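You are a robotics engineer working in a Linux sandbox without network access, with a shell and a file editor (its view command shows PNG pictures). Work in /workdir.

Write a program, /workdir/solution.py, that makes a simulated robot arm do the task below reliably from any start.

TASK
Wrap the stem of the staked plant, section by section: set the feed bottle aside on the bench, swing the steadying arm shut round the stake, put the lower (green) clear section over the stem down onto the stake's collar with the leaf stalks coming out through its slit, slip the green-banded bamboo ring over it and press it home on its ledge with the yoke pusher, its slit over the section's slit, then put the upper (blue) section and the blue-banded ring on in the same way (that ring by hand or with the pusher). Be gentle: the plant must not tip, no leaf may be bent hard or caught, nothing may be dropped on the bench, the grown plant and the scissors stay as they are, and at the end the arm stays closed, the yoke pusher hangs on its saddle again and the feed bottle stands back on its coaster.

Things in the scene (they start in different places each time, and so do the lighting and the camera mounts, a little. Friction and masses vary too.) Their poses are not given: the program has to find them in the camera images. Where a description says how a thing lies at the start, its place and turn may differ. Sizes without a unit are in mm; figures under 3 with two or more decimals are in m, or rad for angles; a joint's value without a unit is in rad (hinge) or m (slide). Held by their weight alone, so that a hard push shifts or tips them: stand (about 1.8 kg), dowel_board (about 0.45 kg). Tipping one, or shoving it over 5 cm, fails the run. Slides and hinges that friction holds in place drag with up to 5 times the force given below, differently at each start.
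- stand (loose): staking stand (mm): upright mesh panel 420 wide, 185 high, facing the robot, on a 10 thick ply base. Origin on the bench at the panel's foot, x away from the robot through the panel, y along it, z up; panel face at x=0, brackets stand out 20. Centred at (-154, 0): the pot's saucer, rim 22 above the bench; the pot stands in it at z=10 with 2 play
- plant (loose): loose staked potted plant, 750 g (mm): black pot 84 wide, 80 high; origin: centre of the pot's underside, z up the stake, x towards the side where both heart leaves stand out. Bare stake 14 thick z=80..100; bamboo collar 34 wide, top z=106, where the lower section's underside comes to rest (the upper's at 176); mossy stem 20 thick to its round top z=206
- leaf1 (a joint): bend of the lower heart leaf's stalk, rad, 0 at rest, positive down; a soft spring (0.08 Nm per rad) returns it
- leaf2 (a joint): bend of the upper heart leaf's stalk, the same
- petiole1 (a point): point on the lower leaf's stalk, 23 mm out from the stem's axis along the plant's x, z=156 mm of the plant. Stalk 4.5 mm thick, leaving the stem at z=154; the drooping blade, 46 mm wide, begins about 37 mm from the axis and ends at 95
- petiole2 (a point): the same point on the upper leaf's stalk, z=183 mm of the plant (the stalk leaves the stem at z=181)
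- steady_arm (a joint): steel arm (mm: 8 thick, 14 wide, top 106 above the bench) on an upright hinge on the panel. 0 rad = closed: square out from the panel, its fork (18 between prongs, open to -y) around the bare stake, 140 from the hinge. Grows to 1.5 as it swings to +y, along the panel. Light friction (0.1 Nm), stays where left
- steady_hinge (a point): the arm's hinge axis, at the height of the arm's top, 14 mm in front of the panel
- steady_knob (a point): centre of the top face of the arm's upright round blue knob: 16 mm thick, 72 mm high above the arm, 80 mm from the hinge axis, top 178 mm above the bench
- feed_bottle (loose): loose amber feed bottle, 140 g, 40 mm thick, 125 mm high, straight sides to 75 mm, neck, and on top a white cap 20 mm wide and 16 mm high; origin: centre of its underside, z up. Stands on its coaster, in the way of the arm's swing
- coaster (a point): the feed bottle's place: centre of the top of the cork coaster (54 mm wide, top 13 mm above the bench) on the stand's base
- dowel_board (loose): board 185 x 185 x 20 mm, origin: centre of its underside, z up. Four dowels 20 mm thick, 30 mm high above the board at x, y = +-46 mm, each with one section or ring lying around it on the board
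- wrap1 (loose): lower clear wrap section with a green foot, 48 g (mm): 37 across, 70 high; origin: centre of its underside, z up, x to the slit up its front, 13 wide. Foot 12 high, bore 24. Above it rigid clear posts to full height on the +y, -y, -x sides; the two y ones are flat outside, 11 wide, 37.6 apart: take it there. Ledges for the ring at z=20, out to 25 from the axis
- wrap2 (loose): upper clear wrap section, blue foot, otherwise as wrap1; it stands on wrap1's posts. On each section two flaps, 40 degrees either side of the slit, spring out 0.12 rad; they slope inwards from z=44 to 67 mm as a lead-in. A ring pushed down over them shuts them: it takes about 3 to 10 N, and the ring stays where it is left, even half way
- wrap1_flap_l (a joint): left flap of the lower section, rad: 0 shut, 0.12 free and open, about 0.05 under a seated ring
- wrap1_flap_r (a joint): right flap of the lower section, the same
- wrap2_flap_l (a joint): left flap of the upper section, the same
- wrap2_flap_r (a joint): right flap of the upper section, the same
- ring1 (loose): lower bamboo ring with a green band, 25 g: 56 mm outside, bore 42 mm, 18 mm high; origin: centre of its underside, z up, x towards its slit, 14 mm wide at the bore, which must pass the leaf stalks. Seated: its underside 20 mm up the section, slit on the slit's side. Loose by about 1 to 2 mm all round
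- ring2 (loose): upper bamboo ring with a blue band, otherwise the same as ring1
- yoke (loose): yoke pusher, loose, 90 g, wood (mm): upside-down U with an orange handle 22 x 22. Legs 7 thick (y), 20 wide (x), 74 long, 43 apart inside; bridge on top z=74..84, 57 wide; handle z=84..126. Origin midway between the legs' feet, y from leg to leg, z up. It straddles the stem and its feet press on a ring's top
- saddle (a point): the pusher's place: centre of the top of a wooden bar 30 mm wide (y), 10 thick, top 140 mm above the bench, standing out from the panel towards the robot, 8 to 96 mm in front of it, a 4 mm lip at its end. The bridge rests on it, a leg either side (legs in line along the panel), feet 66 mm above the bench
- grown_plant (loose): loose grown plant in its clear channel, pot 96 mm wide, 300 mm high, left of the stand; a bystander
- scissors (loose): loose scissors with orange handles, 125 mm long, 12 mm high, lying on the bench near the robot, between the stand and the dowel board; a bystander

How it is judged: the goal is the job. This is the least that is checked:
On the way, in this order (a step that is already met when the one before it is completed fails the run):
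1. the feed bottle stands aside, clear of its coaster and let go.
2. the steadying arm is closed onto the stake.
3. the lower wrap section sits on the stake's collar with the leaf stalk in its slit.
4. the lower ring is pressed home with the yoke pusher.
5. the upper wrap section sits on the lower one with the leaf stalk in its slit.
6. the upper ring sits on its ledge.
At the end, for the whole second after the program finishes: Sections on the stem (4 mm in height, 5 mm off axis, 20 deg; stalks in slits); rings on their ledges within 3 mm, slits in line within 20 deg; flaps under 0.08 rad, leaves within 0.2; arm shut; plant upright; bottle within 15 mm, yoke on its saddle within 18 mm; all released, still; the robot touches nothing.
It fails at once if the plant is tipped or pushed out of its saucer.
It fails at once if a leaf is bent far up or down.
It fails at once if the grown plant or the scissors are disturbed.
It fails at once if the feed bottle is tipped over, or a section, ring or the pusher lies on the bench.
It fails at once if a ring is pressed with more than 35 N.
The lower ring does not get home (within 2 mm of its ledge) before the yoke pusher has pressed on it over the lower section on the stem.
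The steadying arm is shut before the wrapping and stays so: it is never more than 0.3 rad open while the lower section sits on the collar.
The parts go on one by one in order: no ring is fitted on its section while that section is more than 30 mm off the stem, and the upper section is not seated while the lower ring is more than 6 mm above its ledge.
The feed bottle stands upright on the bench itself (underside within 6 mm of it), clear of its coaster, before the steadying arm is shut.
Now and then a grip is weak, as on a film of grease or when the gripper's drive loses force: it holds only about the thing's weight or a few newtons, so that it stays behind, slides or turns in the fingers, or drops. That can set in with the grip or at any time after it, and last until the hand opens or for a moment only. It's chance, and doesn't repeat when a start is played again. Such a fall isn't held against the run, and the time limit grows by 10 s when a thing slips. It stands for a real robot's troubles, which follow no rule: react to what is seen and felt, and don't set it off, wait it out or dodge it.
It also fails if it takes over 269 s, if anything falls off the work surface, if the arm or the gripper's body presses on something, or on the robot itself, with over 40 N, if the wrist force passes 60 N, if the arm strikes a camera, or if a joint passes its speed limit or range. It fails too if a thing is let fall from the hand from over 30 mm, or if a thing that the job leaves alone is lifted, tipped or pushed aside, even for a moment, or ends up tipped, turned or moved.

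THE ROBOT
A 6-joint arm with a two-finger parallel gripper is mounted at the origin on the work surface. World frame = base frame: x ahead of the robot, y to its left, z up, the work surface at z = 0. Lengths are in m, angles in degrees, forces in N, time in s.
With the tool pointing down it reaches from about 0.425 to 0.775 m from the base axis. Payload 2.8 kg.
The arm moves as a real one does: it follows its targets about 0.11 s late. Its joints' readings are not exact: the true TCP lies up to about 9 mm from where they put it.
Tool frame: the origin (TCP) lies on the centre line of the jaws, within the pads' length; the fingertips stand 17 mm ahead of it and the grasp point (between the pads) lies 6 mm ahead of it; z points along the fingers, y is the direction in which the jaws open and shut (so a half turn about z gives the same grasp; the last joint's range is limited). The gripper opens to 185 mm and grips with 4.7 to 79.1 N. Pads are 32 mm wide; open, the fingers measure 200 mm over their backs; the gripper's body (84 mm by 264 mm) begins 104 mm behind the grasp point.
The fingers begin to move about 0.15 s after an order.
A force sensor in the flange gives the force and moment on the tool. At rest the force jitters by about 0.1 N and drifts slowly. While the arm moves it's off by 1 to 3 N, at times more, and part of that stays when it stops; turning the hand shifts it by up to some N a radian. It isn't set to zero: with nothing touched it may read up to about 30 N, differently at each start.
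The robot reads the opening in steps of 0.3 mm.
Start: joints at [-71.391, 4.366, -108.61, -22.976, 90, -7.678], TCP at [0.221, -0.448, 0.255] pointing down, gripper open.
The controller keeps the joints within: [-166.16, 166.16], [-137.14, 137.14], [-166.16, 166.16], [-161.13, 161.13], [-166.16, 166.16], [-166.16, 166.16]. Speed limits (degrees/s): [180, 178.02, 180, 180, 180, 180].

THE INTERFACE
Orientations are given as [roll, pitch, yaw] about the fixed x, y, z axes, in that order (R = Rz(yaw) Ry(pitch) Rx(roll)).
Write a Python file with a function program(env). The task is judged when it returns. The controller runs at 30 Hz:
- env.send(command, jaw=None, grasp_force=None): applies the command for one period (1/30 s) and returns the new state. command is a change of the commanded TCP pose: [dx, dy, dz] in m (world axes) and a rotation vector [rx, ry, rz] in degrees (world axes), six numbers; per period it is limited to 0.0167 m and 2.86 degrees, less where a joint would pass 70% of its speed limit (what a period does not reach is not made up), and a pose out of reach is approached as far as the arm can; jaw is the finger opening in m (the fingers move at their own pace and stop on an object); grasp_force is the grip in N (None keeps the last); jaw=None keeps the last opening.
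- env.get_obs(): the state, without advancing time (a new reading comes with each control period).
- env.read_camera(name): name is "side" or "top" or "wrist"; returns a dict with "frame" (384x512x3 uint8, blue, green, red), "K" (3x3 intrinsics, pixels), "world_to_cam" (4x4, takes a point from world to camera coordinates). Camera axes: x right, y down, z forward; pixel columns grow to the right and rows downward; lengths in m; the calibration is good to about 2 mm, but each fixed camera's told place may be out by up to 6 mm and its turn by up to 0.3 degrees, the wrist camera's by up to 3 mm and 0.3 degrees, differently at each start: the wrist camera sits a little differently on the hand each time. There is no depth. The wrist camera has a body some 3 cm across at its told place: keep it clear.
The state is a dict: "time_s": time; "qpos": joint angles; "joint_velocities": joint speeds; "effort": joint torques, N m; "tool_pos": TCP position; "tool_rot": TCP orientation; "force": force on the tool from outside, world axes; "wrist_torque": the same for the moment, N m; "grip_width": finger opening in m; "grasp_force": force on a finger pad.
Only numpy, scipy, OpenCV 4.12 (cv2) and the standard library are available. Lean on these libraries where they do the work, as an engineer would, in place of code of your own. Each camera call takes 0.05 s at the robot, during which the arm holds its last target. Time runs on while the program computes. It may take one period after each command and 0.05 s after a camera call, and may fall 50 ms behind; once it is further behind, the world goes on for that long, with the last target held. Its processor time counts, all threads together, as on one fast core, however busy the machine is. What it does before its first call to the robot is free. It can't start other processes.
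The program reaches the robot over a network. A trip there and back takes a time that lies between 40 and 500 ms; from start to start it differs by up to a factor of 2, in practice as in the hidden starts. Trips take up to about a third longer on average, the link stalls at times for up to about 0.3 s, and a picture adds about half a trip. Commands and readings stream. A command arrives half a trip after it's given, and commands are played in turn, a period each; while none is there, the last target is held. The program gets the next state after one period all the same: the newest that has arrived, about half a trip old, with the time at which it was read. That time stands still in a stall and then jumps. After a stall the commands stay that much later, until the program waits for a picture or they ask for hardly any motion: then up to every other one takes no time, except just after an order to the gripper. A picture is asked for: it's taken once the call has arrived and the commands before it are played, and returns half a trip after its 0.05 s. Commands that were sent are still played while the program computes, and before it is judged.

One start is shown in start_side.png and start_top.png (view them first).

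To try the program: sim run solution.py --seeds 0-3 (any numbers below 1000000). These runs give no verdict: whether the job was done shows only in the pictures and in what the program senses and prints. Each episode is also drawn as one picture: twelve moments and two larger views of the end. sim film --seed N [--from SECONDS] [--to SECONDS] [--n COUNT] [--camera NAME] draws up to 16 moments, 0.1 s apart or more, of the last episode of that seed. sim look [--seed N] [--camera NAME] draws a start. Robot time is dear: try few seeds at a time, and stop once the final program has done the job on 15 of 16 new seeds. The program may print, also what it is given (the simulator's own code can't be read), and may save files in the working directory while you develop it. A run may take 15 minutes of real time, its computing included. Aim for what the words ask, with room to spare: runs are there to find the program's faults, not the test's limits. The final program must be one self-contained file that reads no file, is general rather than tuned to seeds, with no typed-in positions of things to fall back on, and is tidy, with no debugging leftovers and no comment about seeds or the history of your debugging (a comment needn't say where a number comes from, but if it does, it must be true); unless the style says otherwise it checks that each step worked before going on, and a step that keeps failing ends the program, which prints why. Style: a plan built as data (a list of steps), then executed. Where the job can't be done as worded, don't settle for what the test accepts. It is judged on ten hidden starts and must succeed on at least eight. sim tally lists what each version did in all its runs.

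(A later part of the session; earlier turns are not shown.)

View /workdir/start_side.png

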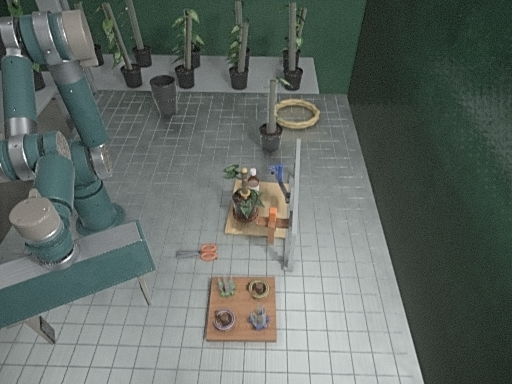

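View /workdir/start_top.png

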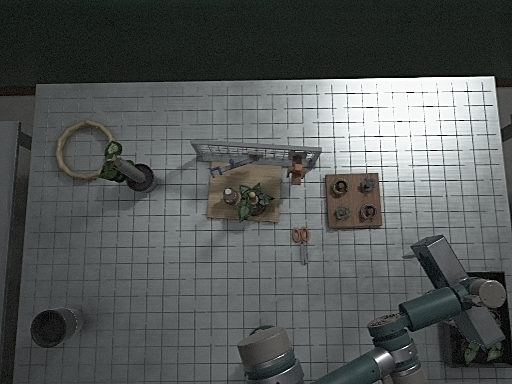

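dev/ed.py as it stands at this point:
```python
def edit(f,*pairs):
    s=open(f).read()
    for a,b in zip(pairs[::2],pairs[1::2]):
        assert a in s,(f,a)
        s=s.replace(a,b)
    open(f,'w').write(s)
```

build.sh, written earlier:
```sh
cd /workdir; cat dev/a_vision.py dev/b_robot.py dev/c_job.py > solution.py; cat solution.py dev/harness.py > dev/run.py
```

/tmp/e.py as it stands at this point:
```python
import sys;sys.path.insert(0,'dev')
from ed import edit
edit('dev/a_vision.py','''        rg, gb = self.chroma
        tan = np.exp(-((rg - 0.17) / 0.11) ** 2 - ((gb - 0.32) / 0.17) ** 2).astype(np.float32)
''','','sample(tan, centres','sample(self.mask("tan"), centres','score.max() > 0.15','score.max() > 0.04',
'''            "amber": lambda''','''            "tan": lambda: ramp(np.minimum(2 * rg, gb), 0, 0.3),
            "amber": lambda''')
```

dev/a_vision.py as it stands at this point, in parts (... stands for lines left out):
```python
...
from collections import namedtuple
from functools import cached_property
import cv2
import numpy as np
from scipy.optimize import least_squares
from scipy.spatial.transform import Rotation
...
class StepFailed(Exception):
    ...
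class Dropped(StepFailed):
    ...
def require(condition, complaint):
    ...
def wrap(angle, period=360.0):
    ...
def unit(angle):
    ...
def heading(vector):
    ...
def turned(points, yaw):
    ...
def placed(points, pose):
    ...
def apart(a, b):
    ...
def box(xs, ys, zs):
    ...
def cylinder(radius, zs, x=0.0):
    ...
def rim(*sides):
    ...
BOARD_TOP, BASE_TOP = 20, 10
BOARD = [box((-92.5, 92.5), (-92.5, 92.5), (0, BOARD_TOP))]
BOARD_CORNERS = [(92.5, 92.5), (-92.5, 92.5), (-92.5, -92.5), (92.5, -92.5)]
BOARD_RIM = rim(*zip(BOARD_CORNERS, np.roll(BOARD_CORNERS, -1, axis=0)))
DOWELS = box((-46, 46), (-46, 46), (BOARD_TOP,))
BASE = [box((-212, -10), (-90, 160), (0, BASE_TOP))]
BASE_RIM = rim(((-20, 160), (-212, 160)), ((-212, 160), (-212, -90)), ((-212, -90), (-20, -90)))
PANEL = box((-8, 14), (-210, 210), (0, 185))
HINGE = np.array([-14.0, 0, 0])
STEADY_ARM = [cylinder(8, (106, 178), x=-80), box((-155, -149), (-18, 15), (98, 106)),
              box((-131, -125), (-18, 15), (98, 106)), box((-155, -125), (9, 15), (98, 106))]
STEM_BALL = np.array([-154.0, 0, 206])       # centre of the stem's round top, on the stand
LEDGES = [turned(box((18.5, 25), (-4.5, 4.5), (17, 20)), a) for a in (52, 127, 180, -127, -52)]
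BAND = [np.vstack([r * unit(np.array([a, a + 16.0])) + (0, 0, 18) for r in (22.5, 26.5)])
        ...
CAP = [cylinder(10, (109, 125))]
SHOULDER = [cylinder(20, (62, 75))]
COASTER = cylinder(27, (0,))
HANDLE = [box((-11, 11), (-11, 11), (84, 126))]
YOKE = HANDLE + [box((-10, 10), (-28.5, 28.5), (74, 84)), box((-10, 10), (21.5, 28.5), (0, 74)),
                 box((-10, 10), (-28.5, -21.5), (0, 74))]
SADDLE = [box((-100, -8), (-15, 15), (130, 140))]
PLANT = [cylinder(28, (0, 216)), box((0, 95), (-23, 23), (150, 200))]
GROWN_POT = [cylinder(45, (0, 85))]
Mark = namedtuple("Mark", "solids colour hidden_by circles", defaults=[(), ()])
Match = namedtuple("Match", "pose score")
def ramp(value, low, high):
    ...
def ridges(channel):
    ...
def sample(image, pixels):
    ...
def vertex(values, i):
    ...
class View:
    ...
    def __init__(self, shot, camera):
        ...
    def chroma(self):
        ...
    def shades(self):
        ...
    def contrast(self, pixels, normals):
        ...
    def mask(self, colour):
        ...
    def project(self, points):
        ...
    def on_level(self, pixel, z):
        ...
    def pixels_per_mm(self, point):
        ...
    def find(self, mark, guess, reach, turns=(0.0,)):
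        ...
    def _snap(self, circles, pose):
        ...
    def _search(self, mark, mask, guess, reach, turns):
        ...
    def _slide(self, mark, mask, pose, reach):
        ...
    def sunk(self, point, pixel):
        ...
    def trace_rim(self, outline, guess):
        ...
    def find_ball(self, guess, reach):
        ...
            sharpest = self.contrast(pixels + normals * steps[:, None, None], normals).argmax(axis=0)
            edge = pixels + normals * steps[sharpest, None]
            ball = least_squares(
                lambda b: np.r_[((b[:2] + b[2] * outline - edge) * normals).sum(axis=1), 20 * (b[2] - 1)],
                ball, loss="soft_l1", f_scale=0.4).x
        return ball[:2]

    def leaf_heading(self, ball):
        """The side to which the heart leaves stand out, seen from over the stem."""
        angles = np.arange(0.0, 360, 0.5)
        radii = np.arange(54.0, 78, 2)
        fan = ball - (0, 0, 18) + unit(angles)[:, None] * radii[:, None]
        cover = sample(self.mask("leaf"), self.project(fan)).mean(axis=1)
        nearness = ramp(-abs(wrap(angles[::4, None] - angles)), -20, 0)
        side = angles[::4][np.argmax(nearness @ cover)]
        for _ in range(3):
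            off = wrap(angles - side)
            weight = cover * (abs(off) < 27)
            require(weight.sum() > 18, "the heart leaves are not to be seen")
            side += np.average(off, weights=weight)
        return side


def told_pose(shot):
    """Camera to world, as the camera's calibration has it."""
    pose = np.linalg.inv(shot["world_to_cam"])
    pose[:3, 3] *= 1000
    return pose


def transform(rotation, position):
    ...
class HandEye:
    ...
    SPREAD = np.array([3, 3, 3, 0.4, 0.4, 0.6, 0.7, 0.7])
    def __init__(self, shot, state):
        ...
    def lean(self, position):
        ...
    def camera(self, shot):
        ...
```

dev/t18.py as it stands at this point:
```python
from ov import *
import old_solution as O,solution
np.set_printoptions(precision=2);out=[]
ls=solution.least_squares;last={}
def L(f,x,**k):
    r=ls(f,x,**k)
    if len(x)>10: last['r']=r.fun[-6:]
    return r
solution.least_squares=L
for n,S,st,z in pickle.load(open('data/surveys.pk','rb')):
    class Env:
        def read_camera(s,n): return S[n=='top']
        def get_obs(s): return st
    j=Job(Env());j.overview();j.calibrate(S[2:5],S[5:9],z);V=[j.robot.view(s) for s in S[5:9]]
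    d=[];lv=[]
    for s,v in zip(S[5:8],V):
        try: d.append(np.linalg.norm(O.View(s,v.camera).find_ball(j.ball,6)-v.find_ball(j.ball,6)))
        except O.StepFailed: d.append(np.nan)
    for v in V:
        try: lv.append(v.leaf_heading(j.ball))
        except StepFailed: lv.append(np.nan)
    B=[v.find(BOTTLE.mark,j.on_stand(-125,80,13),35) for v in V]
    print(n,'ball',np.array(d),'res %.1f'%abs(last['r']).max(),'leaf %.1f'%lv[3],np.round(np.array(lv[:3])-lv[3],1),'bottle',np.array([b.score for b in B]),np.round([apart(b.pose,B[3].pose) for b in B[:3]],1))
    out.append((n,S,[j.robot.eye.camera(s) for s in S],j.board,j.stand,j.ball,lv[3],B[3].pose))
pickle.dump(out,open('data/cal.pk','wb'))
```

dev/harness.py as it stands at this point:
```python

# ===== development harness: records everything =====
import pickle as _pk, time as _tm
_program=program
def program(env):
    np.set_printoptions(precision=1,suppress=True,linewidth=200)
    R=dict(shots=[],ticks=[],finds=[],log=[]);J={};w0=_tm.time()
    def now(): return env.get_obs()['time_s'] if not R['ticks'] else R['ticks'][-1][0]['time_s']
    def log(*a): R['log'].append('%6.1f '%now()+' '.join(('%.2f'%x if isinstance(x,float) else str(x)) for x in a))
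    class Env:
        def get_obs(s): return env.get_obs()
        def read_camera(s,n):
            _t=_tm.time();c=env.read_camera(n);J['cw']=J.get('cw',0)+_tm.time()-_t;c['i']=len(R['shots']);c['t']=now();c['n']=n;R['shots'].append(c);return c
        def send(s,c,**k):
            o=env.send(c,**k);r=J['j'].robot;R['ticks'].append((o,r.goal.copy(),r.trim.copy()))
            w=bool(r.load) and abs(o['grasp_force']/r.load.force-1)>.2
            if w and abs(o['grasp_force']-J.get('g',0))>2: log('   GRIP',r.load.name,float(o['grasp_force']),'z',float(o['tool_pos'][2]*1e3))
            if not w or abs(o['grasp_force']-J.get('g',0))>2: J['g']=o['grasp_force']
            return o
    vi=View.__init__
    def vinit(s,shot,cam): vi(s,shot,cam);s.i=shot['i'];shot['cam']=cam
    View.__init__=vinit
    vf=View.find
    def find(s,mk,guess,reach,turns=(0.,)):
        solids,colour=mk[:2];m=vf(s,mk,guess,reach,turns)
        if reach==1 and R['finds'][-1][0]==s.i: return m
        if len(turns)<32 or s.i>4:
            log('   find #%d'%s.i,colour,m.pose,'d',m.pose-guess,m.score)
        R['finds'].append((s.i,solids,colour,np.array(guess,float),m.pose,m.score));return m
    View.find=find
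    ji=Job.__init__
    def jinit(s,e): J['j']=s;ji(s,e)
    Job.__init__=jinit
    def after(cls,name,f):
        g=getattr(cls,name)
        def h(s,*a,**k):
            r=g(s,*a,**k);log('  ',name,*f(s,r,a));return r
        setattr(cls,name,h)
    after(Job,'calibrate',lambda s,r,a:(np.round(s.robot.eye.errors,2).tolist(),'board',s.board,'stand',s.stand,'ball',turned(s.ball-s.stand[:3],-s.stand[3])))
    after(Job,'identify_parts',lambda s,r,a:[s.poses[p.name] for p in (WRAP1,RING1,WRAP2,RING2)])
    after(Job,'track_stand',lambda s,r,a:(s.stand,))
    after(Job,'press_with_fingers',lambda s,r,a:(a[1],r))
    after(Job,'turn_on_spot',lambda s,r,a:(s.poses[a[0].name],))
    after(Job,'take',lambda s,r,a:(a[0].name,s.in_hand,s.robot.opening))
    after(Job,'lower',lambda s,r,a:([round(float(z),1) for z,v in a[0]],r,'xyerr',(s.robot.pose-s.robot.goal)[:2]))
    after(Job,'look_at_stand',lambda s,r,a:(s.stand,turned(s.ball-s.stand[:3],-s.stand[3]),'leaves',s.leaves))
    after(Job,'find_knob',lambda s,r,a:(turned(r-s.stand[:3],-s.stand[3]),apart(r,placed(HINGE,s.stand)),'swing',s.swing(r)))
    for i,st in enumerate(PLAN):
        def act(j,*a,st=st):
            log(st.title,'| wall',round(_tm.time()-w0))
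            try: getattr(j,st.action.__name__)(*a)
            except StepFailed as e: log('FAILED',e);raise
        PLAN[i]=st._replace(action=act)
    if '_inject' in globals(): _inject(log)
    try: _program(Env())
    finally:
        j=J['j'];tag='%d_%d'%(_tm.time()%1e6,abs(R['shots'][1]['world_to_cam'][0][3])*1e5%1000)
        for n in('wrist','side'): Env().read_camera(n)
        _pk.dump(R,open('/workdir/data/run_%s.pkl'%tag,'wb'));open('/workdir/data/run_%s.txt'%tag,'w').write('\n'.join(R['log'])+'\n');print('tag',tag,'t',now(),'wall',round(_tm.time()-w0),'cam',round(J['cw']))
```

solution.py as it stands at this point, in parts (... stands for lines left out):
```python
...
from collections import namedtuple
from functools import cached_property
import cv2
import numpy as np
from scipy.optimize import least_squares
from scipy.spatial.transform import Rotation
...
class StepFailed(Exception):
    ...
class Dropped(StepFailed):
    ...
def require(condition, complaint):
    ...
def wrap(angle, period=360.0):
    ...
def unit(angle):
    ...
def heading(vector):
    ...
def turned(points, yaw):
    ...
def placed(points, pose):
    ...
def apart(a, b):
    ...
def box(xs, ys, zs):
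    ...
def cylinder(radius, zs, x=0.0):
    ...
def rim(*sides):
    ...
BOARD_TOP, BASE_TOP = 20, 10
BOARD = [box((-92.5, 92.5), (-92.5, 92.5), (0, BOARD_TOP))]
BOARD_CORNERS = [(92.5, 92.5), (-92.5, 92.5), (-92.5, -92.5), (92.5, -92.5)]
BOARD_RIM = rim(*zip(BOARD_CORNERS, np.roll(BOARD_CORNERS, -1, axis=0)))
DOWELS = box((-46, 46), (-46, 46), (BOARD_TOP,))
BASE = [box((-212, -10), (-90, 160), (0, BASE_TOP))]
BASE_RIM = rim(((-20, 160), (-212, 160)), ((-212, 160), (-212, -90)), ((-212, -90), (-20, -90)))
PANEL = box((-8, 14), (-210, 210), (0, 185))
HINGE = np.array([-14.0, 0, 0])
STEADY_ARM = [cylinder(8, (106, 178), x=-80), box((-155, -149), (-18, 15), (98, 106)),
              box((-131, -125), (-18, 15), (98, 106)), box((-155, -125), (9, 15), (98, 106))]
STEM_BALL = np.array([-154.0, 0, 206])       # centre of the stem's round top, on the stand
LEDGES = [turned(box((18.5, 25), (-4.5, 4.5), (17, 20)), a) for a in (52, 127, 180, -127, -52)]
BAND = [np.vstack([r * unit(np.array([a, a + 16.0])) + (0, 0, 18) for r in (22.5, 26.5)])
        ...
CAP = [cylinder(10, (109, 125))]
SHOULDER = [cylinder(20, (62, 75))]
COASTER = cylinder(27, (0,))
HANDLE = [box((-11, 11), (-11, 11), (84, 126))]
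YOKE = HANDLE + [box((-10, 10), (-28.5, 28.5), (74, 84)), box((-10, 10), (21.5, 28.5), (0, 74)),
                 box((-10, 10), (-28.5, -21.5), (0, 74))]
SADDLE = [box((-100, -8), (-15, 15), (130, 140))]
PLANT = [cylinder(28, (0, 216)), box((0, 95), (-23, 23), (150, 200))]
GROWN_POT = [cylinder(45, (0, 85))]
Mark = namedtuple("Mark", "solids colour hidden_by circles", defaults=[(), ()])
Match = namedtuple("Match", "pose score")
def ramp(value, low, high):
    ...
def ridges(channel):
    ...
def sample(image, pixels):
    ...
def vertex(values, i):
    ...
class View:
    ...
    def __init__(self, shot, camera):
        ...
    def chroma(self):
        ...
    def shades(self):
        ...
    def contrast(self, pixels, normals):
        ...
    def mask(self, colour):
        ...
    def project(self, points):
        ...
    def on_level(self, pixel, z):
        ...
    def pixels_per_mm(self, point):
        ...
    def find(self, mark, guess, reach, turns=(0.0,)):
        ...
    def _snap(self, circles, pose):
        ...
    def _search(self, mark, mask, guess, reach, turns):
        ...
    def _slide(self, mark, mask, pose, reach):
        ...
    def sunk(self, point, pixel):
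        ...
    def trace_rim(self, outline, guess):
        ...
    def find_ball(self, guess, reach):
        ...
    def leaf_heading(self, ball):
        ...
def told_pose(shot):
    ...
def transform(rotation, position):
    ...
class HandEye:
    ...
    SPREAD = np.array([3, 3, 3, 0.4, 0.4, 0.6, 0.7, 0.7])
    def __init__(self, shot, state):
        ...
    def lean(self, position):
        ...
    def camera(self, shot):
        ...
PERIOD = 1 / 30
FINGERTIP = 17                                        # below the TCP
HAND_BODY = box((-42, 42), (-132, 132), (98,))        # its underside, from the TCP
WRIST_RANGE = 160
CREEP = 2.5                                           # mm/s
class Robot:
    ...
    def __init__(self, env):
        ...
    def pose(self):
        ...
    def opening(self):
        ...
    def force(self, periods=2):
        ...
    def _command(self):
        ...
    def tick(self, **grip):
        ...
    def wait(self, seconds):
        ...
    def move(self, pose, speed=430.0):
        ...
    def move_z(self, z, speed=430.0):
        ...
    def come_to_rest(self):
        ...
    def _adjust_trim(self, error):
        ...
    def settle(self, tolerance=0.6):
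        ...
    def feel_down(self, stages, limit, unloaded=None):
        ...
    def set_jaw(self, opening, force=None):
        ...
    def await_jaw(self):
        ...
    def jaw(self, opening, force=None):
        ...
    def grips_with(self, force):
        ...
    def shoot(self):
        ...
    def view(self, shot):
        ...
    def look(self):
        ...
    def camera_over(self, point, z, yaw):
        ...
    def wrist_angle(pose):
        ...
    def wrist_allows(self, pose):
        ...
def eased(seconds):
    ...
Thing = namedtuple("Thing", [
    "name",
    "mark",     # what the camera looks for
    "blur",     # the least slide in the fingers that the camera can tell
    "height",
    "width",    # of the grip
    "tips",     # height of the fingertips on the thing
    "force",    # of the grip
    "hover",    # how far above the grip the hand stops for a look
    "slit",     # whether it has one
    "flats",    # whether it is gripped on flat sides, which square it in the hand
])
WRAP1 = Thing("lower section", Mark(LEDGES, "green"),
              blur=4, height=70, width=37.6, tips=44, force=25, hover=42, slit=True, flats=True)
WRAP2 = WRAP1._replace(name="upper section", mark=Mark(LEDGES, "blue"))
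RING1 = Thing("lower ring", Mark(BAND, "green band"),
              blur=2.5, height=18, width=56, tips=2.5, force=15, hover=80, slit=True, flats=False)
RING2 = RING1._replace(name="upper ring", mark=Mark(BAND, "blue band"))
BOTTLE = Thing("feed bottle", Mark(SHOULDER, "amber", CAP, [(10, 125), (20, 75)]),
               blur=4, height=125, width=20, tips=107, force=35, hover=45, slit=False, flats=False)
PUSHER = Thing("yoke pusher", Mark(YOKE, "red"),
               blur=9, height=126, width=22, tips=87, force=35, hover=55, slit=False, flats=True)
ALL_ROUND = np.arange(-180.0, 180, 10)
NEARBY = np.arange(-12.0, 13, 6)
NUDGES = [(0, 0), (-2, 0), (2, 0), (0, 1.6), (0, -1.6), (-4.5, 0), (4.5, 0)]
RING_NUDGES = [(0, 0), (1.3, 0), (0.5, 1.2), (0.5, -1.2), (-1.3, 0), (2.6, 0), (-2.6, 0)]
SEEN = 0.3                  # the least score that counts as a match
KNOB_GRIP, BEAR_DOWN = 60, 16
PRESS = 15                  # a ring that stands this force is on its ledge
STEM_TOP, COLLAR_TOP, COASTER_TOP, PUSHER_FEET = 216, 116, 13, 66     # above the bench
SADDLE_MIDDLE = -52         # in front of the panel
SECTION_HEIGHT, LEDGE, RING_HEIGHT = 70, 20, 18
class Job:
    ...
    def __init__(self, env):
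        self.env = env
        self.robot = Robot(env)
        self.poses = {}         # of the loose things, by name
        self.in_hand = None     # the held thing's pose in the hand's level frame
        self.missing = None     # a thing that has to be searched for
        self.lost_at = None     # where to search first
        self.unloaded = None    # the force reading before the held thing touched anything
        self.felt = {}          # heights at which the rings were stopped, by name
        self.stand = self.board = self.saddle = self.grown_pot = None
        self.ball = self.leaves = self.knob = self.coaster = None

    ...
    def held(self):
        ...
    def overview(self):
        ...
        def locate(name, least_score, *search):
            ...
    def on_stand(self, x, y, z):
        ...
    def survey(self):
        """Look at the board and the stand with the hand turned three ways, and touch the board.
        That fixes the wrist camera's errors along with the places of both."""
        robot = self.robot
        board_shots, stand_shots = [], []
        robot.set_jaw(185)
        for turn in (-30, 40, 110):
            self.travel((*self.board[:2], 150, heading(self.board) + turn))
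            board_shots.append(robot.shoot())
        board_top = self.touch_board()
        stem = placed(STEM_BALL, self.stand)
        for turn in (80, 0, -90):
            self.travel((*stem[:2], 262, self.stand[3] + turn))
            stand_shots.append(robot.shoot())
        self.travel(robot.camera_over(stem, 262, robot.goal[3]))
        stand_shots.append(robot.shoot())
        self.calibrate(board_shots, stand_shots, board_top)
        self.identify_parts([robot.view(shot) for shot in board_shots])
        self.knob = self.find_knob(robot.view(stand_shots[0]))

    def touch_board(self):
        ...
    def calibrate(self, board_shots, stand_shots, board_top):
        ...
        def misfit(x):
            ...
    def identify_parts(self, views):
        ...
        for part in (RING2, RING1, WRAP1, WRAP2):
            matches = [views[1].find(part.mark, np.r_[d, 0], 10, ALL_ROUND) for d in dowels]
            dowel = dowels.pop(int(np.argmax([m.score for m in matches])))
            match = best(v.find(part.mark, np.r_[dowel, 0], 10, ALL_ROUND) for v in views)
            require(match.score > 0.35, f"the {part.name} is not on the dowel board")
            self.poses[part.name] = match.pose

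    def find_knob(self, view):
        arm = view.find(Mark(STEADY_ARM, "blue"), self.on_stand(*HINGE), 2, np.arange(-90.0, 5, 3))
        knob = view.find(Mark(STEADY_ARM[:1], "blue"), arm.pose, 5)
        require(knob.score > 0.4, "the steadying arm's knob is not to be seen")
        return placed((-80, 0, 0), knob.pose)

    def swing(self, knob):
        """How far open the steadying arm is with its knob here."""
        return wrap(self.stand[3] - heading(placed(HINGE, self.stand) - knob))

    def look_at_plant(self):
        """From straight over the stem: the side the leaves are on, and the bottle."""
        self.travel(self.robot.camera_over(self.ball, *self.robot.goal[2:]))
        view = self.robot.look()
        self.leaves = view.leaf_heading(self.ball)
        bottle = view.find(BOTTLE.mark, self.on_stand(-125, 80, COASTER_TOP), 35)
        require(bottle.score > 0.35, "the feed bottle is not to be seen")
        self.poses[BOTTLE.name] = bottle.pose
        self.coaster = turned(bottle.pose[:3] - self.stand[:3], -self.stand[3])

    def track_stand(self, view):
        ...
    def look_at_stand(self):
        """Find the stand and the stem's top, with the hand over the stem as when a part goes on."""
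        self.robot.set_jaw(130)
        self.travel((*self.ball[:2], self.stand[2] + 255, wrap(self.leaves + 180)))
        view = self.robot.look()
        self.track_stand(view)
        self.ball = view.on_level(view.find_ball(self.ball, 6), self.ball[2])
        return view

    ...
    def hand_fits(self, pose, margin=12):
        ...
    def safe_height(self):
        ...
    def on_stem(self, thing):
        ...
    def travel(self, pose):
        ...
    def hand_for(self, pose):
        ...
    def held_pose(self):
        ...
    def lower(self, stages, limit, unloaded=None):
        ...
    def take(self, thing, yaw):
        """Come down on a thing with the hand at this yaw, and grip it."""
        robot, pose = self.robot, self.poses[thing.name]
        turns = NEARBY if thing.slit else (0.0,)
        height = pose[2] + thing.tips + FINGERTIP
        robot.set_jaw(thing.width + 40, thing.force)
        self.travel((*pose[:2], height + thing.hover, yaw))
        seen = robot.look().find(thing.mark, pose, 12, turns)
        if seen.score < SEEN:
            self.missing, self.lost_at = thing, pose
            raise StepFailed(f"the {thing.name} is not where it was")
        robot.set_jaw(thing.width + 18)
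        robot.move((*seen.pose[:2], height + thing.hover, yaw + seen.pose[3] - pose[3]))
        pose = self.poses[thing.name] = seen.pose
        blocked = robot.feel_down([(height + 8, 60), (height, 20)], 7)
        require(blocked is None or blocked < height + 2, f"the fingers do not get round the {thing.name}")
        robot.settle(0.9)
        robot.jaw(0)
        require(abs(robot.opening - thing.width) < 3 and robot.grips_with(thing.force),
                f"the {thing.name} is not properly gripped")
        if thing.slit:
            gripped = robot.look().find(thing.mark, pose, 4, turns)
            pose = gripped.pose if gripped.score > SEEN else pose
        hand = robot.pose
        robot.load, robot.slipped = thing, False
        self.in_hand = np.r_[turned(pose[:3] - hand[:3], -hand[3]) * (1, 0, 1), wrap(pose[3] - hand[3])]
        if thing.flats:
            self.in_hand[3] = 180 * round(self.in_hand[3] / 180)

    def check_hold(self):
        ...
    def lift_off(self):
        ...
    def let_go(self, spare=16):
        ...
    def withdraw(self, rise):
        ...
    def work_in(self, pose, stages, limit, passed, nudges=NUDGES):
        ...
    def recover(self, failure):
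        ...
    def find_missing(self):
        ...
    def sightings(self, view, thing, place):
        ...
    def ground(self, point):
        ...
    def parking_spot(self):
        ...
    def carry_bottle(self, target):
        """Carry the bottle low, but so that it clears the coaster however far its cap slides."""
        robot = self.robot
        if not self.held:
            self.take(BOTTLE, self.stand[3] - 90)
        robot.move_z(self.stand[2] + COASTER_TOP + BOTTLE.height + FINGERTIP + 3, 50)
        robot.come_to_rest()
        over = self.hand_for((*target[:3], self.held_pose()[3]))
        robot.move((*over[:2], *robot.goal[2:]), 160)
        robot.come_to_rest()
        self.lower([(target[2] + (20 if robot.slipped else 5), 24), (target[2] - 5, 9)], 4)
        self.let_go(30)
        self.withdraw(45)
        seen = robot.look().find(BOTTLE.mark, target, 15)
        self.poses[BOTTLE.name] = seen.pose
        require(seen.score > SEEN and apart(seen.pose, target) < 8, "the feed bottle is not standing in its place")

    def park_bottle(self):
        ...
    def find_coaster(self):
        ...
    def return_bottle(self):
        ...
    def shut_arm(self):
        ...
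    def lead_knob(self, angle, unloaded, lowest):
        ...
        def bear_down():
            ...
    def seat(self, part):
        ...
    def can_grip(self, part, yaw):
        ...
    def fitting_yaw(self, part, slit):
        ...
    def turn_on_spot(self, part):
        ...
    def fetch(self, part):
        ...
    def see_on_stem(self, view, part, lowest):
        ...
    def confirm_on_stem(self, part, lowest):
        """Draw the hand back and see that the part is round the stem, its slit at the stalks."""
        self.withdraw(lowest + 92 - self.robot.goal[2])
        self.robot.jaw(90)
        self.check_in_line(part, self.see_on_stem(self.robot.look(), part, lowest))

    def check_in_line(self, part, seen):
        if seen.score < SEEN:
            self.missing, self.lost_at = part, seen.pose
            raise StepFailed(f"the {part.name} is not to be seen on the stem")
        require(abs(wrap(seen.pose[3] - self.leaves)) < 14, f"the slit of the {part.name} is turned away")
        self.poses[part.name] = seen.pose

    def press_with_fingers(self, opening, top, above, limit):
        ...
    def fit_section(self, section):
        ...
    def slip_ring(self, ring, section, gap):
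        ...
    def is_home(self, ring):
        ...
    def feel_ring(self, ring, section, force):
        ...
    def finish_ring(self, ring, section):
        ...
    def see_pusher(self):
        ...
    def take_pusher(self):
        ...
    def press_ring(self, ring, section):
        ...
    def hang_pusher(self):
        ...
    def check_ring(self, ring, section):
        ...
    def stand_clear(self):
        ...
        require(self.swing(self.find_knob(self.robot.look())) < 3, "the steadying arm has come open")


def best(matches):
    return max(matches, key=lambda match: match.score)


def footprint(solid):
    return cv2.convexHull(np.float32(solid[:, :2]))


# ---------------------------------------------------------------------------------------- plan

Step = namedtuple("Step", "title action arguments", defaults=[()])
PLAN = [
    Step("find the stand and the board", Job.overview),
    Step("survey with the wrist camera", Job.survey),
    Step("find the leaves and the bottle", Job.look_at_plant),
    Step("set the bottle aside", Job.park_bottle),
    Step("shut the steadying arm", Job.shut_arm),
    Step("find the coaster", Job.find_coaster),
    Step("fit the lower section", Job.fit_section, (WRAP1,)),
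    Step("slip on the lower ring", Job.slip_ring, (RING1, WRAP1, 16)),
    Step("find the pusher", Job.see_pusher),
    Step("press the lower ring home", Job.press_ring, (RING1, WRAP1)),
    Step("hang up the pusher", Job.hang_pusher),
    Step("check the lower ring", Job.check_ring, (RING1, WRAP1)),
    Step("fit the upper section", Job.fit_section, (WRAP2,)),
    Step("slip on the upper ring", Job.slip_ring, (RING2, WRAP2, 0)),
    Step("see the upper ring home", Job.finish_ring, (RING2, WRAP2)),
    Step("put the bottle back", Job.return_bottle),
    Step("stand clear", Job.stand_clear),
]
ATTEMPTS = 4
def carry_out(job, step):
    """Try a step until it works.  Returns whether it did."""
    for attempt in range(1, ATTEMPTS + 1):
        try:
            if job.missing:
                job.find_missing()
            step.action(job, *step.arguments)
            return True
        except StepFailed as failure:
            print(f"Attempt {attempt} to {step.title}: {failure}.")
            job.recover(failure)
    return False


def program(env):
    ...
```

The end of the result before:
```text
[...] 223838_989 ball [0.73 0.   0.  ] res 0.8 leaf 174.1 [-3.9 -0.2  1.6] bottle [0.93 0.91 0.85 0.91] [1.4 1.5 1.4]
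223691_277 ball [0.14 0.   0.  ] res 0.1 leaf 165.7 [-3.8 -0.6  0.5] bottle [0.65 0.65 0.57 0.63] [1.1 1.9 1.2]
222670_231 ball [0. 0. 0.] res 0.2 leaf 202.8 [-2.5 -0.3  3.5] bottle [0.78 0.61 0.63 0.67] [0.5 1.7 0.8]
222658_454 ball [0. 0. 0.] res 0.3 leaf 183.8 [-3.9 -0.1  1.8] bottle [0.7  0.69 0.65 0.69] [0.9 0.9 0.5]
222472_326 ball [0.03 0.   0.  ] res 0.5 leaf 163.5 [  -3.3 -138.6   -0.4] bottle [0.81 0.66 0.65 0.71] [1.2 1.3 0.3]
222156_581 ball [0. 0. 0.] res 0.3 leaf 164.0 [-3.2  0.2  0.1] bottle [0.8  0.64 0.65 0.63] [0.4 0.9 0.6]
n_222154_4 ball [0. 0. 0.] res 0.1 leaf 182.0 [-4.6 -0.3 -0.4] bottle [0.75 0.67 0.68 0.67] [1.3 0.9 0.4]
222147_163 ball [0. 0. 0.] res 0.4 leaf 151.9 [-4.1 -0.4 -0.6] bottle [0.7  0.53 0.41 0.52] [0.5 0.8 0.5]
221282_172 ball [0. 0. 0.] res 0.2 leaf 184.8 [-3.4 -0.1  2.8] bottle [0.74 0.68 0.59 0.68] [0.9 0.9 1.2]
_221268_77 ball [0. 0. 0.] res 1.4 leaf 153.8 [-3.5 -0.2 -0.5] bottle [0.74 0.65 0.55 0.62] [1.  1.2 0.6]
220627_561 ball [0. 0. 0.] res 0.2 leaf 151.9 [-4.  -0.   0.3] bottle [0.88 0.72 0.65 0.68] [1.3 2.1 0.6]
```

```bash
cd /workdir && cat > /tmp/e.py <<'E'
import sys;sys.path.insert(0,'dev')
from ed import edit
def cut(f,a,b,new):
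    s=open(f).read();i=s.index(a);j=s.index(b,i);open(f,'w').write(s[:i]+new+s[j:])
cut('dev/a_vision.py','    def leaf_heading','def told_pose','''
def leaf_heading(views, ball):
    """The side to which the heart leaves stand out.  A leaf that mirrors the lamp looks grey, so
    several views must agree."""
    angles = np.arange(0.0, 360, 0.5)
    fan = ball - (0, 0, LEAF_DROP) + unit(angles)[:, None] * np.arange(54.0, 78, 2)[:, None]
    covers = [sample(view.mask("leaf"), view.project(fan)).mean(axis=1) for view in views]
    nearness = ramp(-abs(wrap(angles[::4, None] - angles)), -20, 0)
    side = angles[::4][np.argmax(nearness @ sum(covers))]
    for _ in range(3):
        off = wrap(angles - side)
        weights = np.array(covers) * (abs(off) < 27)
        areas = weights.sum(axis=1)
        offs = [np.average(off, weights=w) for w in weights[areas > max(18, 0.6 * areas.max())]]
        require(offs, "the heart leaves are not to be seen")
        side += np.median(offs)
    DEBUG
    return side


''')
s=open('dev/a_vision.py').read()
open('/tmp/v.py','w').write(s.replace('DEBUG','return side,np.array(offs),areas'))
E
python3 /tmp/e.py; cat > dev/t19.py <<'E'
import sys,pickle;sys.path.insert(0,'/tmp')
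import v,numpy as np
np.set_printoptions(precision=1,suppress=True)
D=pickle.load(open('data/cal.pk','rb'))
for drop in (10,14,18,22,26):
    v.LEAF_DROP=drop;r=[]
    for n,S,C,b,st,ball,lv,_ in D:
        s,o,a=v.leaf_heading([v.View(S[i],C[i]) for i in range(5,9)],ball);r.append((s-lv,np.ptp(o)))
        if drop in(10,22): print(n,'%.1f'%(s-lv),o,a)
    print(drop,np.mean(r,0),np.std(r,0))
E
python3 dev/t19.py
```

```text
235126_242 3.3 [ 3. -3.] [26.9 15.  56.9 48. ]
235117_855 0.3 [-5.4  2.2 -0. ] [63.4 36.2 41.8 53.6]
234432_547 0.2 [-5.3  5.2  0. ] [58.3 34.  50.8 46.3]
232982_600 -0.3 [-6.1  3.9 -0. ] [63.  31.8 51.9 54.8]
232846_194 0.2 [-4.5  0.   5.3 -0. ] [52.3 37.1 58.  52.6]
232826_658 -0.8 [-4.7 -0.7  4.8  0.7] [55.7 34.  53.4 53.2]
231759_228 -0.9 [-6.  -0.9  4.8  0.9] [58.2 35.7 50.2 53.6]
231733_168 -0.4 [-5.8  4.5 -0. ] [61.5 34.5 42.6 50.6]
231717_165 0.2 [-5.2  5.3 -0. ] [42.7 30.4 62.5 48.4]
231667_386 0.3 [-5.4 -0.1  6.2  0.1] [51.5 34.1 52.3 53.6]
224509_579 -0.4 [-5.6  3.8 -0. ] [58.2 34.3 46.1 49.3]
223891_992 -0.3 [-5.3  4.1  0. ] [57.1 32.8 49.5 53.5]
223838_989 -0.9 [-5.1 -1.   4.9  1. ] [60.5 37.9 48.5 54.6]
223691_277 -0.1 [-5.5  3.3 -0. ] [63.3 35.  51.  55.5]
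222670_231 0.1 [-5.1  5.4  0. ] [47.3 34.5 58.9 52.4]
222658_454 -0.3 [-5.4  4.6  0. ] [62.4 35.3 52.4 54. ]
222472_326 -0.3 [-5.1  2.7  0. ] [62.6 33.9 41.6 48.1]
222156_581 0.2 [-4.7  3.2 -0. ] [66.3 37.8 44.6 53.6]
n_222154_4 -3.7 [-3.5  3.4] [66.9 37.8 35.3 52. ]
222147_163 -3.5 [-2.9  0.   3. ] [69.6 42.9 37.7 52.2]
221282_172 -0.3 [-5.2 -0.5  5.6  0.5] [55.6 36.9 54.2 53.9]
_221268_77 -2.7 [-2.9 -0.   2.7] [70.9 45.1 40.4 54.8]
220627_561 -2.6 [-3.4 -0.   2.5] [70.1 42.7 41.6 55.5]
10 [-0.6  8.9] [1.4 1.8]
14 [-0.3  6.3] [0.7 1.1]
18 [-0.1  3.7] [0.4 0.7]
235126_242 0.5 [ 0.6 -0.6] [37.9 28.4 72.  61.2]
235117_855 -1.0 [-1.1  1.  -0.9  0.9] [70.7 58.1 64.5 65.7]
234432_547 0.4 [-1.6  0.7  0.5 -0.5] [67.4 56.1 69.8 56.5]
232982_600 -0.3 [-1.7  0.  -0.   0.4] [74.  56.1 70.  66.3]
232846_194 -0.1 [-0. -0.  1.  0.] [69.5 65.5 72.2 65.2]
232826_658 0.1 [-0.8  0.4 -0.   0. ] [67.8 60.1 70.2 65. ]
231759_228 -0.1 [-2.3  0.6 -0.   0. ] [67.8 60.5 68.3 64.2]
231733_168 -0.2 [-1.4  0.6 -0.3  0.3] [76.6 62.1 58.  63.4]
231717_165 -0.5 [-0.5 -1.2  1.5  0.4] [57.8 53.  74.4 59.2]
231667_386 -0.5 [-0.6 -0.3  1.8  0.3] [68.  60.1 64.6 64.5]
224509_579 -0.5 [-1.3  0.4 -0.4  0.7] [73.4 61.  64.4 62.9]
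223891_992 -0.1 [-1.   1.  -0.2  0.2] [71.2 59.8 67.4 66.4]
223838_989 -0.2 [-1.7  0.6 -0.1  0.1] [70.5 63.8 68.5 66.5]
223691_277 -0.4 [-1.2  0.7 -0.4  0.6] [73.8 60.4 69.5 66.8]
222670_231 -0.4 [-0.5 -0.3  1.4  0.3] [65.1 61.3 71.7 64.6]
222658_454 0.1 [-1.6  0.2  0.  -0. ] [75.1 61.2 67.7 65.1]
222472_326 -0.7 [-0.9  1.1 -0.8  0.8] [71.3 58.  63.9 62.1]
222156_581 -0.7 [-0.9  1.6 -0.6  0.6] [74.8 62.1 66.3 65.5]
n_222154_4 -1.0 [-1.4  1.3 -1.1  1.1] [75.8 62.5 49.1 63.4]
222147_163 -0.8 [-1.5  1.4 -0.8  0.9] [75.5 67.6 60.8 65.4]
221282_172 0.0 [-1.   0.1  0.8 -0.1] [70.2 64.3 69.3 65.8]
_221268_77 -0.9 [-1.3  1.4 -0.8  0.8] [76.7 67.7 62.2 66.4]
220627_561 -0.5 [-1.7  1.3 -0.5  0.5] [76.3 67.1 64.5 67.7]
22 [-0.3  2.1] [0.4 0.5]
26 [-0.2  2.4] [0.3 1.1]
```

```bash
cd /workdir && cat > /tmp/e.py <<'E'
import sys;sys.path.insert(0,'dev')
from ed import edit
def cut(f,a,b,new):
    s=open(f).read();i=s.index(a);j=s.index(b,i);open(f,'w').write(s[:i]+new+s[j:])
edit('dev/a_vision.py','    DEBUG\n','','LEAF_DROP','23','max(18, 0.6 *','max(30, 0.7 *','''looks grey, so
    several views must agree.''','''looks grey, so
    of several views those count that show most of it.''')
f='dev/c_job.py'
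cut(f,'    def look_at_plant(self)','        require(bottle.score','''    def find_bottle(self, views):
        bottle = best(view.find(BOTTLE.mark, self.on_stand(-125, 80, COASTER_TOP), 35) for view in views)
''')
edit(f,'''        self.knob = self.find_knob(robot.view(stand_shots[0]))
''','''        views = [robot.view(shot) for shot in stand_shots]
        self.knob = self.find_knob(*views[:2])
        self.find_bottle(views)
        self.leaves = leaf_heading(views, self.ball)
''','''    Step("find the leaves and the bottle", Job.look_at_plant),
''','','heading(self.board) + turn))','heading(self.board) + turn - 15 * self.retries))','self.stand[3] + turn))','self.stand[3] + turn - 15 * self.retries))',
'''    def find_knob(self, view):
        arm = view.find(Mark(STEADY_ARM, "blue"), self.on_stand(*HINGE), 2, np.arange(-90.0, 5, 3))
        knob = view.find(Mark(STEADY_ARM[:1], "blue"), arm.pose, 5)
        require(knob.score > 0.4,''','''    def find_knob(self, *views):
        arm = best(v.find(Mark(STEADY_ARM, "blue"), self.on_stand(*HINGE), 2, np.arange(-90.0, 5, 3)) for v in views)
        knob = best(v.find(Mark(STEADY_ARM[:1], "blue"), arm.pose, 5) for v in views)
        require(knob.score > SEEN,''',
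'''as when a part goes on."""''','''as when a part goes on.
        On a retry it looks from another side, in case of glare."""''','wrap(self.leaves + 180)))\n        view','wrap(self.leaves + 180 - 30 * self.retries)))\n        view',
'view.find_ball(self.ball, 6)','view.find_ball(self.ball, 4)',
'''        self.stand = self.board = self.saddle''','''        self.retries = 0        # of the present step
        self.stand = self.board = self.saddle''',
'''    for attempt in range(1, ATTEMPTS + 1):
''','''    for attempt in range(1, ATTEMPTS + 1):
        job.retries = attempt - 1
''','self.withdraw(lowest + 92 - self.robot.goal[2])','self.withdraw(max(lowest + 92 - self.robot.goal[2], 0))',
'''        if seen.score < SEEN:
            self.missing, self.lost_at = thing, pose''','''        if not credible(seen, pose):
            self.missing, self.lost_at = thing, pose''','require(seen.score > SEEN and apart(seen.pose, target) < 8, "the feed bottle is not standing in its place")','require(credible(seen, target) and apart(seen.pose, target) < 8, "the feed bottle does not stand in its place")',
'''def footprint(solid)''','''def credible(match, expected):
    """Whether a match is clear, or faint but just where the thing should be."""
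    return match.score > (0.6 * SEEN if apart(match.pose, expected) < 4 else SEEN)


def footprint(solid)''')
edit('dev/harness.py',"after(Job,'track_stand'","after(Job,'survey',lambda s,r,a:(s.leaves,))\n    after(Job,'track_stand'")
E
python3 /tmp/e.py; sh dev/build.sh; python3 -m pyflakes solution.py; awk 'length>120' solution.py; sim run dev/run.py --seeds 301,302,303; for f in $(ls -t data/*.txt|head -3); do echo $f; awk '$2=="find" && $3~/#/ {k=$3" "$4; if(!(k in m)){o[n++]=k}; if($NF>m[k])m[k]=$NF} END{for(i=0;i<n;i++)printf "%s %.2f, ",o[i],m[o[i]];print ""}' $f; grep -E "lower \[|press_with|GRIP|FAIL" $f; done
```

```text
seed 301: ran (168.53 s, 0.95 s of it while the program computed)
  peaks (forces smoothed over 0.04 s; joint_speed as a share of its limit): {'wrist_N': 28.56, 'joint_speed': 0.53}
  printed:
    Attempt 1 to slip on the upper ring: the upper ring slips in the fingers.
    The stem is wrapped.
    tag 236110_855 t 166.7083 wall 737 cam 55
seed 302: ran (182.69 s, 1.8 s of it while the program computed)
  peaks (forces smoothed over 0.04 s; joint_speed as a share of its limit): {'wrist_N': 29.31, 'joint_speed': 0.53}
  printed:
    The lower section has slid about 7 mm in the fingers.
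    Attempt 1 to fit the lower section: the lower section slips in the fingers.
    Attempt 1 to check the lower ring: the lower ring is not to be seen on the stem.
    Attempt 2 to check the lower ring: the lower ring is not to be seen on the stem.
    The stem is wrapped.
    tag 236157_242 t 180.8333 wall 783 cam 56
seed 303: ran (168.26 s, 1.05 s of it while the program computed)
  peaks (forces smoothed over 0.04 s; joint_speed as a share of its limit): {'wrist_N': 26.59, 'joint_speed': 0.5}
  printed:
    The stem is wrapped.
    tag 236088_671 t 166.25 wall 715 cam 63
seed 301 drawn, picture: /workdir/pics/film_47_301.png
seed 302 drawn, picture: /workdir/pics/film_47_302.png
seed 303 drawn, picture: /workdir/pics/film_47_303.png
3 run
data/run_236157_242.txt
#1 wood 1.04, #1 red 0.74, #1 black 0.43, #5 blue 0.60, #6 blue 0.62, #5 amber 0.56, #6 amber 0.56, #7 amber 0.50, #8 amber 0.51, #9 amber 0.54, #10 amber 0.67, #11 wood 0.66, #12 wood 0.73, #13 wood 0.80, #14 wood 0.83, #14 blue 0.45, #15 wood 0.83, #15 cork 0.41, #16 green 0.50, #17 green 0.44, #18 green 0.43, #19 green 0.50, #20 green 0.43, #21 green 0.43, #22 green 0.40, #23 green 0.71, #24 green 0.95, #25 green 0.95, #26 green 0.93, #27 green 0.35, #28 green 0.31, #29 red 0.70, #30 red 0.35, #31 red 0.30, #32 red 0.30, #33 red 0.40, #34 wood 0.82, #34 green 0.22, #35 green 0.68, #36 wood 0.77, #36 green 0.29, #37 green 0.67, #38 wood 0.80, #38 green 0.57, #39 blue 0.36, #40 blue 0.33, #41 blue 0.36, #42 blue 0.26, #43 blue 0.49, #44 blue 1.04, #45 blue 0.97, #46 blue 0.96, #47 blue 0.53, #48 blue 0.64, #49 amber 0.69, #50 amber 0.56, #51 blue 0.76, 
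  24.0    GRIP feed bottle 10.93 z 144.50
  24.0    GRIP feed bottle 6.50 z 144.50
  28.4    lower [28.2, 3.2] 20.85 xyerr [ 0.  -0.3]
  51.1    GRIP lower section 14.04 z 85.98
  51.2    GRIP lower section 5.15 z 85.97
  52.4    lower [25.9] None xyerr [ 0.3 -0.6]
  53.2 FAILED the lower section slips in the fingers
  69.8    lower [210.2, 131.2, 117.2] 121.63 xyerr [ 0.8 -0.7]
  87.5    lower [197.6, 183.6] None xyerr [-0.2  0.7]
  89.6    lower [157.6] None xyerr [-0.3 -0.9]
 107.9    lower [164.6, 152.6] 161.38 xyerr [ 1.4 -0.6]
 116.3    lower [142.2, 84.2, 65.2] 74.21 xyerr [ 1.5 -0.7]
 119.7 FAILED the lower ring is not to be seen on the stem
 123.8 FAILED the lower ring is not to be seen on the stem
 143.7    lower [210.2, 198.6, 184.6] 192.43 xyerr [0.4 0.5]
 160.3    lower [268.4, 254.4] None xyerr [-0.1  0.4]
 164.9    lower [216.4, 210.4] 211.04 xyerr [0.7 0.5]
 178.0    lower [26.2, 16.2] 20.95 xyerr [ 0.  -0.1]
data/run_236110_855.txt
#1 wood 1.03, #1 red 0.70, #1 black 0.41, #5 blue 0.54, #6 blue 0.53, #5 amber 0.79, #6 amber 0.54, #7 amber 0.46, #8 amber 0.38, #9 amber 0.48, #10 amber 0.73, #11 wood 0.57, #12 wood 0.64, #13 wood 0.73, #14 wood 0.77, #14 blue 0.51, #15 wood 0.78, #15 cork 0.39, #16 green 0.46, #17 green 0.50, #18 green 0.51, #19 green 0.56, #20 green 0.69, #21 green 0.74, #22 green 0.83, #23 green 0.87, #24 green 0.89, #25 green 0.63, #26 red 0.75, #27 red 0.50, #28 red 0.41, #29 red 0.23, #30 red 0.47, #31 wood 0.75, #31 green 0.40, #32 blue 0.36, #33 blue 0.39, #34 blue 0.42, #35 blue 0.56, #36 blue 0.84, #37 blue 1.06, #38 blue 1.01, #39 blue 1.00, #40 blue 1.05, #41 blue 1.01, #42 blue 0.99, #43 blue 0.91, #44 blue 0.78, #45 amber 0.72, #46 amber 0.49, #47 blue 0.68, 
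  28.3    lower [13.1, 3.1] 8.12 xyerr [2.3 0.1]
  61.7    lower [210.1, 131.1, 117.1] 120.93 xyerr [ 0.3 -0.6]
  78.3    lower [196.9, 182.9] None xyerr [-0.  -0.6]
  80.1    lower [156.9] None xyerr [-0.4  0.2]
  97.7    lower [163.9, 151.9] 161.01 xyerr [0.3 0.4]
 106.5    lower [142.1, 84.1, 65.1] 74.04 xyerr [ 2.2 -1.2]
 123.7    lower [210.1, 197.9, 183.9] 191.36 xyerr [ 1.3 -0.7]
 134.1    lower [26.1] None xyerr [ 0.4 -0.8]
 134.8 FAILED the upper ring slips in the fingers
 147.5    lower [267.4, 253.4] None xyerr [-0.   0.4]
 151.4    lower [215.4, 209.4] 211.80 xyerr [2.  0.4]
 163.9    lower [26.1, 16.1] 20.93 xyerr [0.8 0.6]
data/run_236088_671.txt
#1 wood 1.04, #1 red 0.67, #1 black 0.37, #5 blue 0.62, #6 blue 0.64, #5 amber 0.84, #6 amber 0.72, #7 amber 0.65, #8 amber 0.72, #9 amber 0.69, #10 amber 0.82, #11 wood 0.66, #12 wood 0.70, #13 wood 0.75, #14 wood 0.85, #14 blue 0.66, #15 wood 0.85, #15 cork 0.78, #16 green 0.68, #17 green 0.44, #18 green 0.44, #19 green 0.41, #20 green 0.48, #21 green 1.08, #22 green 1.05, #23 green 1.04, #24 green 0.99, #25 green 0.91, #26 red 0.84, #27 red 0.76, #28 red 0.62, #29 red 0.46, #30 red 0.75, #31 wood 0.84, #31 green 0.68, #32 blue 0.72, #33 blue 0.55, #34 blue 0.71, #35 blue 0.56, #36 blue 0.58, #37 blue 0.62, #38 blue 0.91, #39 blue 1.05, #40 blue 1.01, #41 blue 0.99, #42 blue 0.98, #43 blue 0.89, #44 amber 0.81, #45 amber 0.69, #46 blue 0.85, 
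  28.5    lower [13.3, 3.3] 7.39 xyerr [-0.7 -0.1]
  63.3    lower [210.3, 131.3, 117.3] 120.99 xyerr [0.7 0.6]
  80.0    lower [197.0, 183.0] None xyerr [-0.  0.]
  81.7    lower [157.0] None xyerr [-0.3 -0. ]
  99.2    lower [164.0, 152.0] 161.53 xyerr [ 0.8 -0.4]
 107.5    lower [142.3, 84.3, 65.3] 74.26 xyerr [1.4 0.3]
 130.4    lower [210.3, 198.0, 184.0] 191.36 xyerr [0.8 0. ]
 146.4    lower [267.4, 253.4] None xyerr [-0.1  0.1]
 150.1    lower [215.4, 209.4] 211.93 xyerr [ 1.4 -0.2]
 163.2    lower [26.3, 16.3] 22.09 xyerr [ 0.6 -0.1]
```

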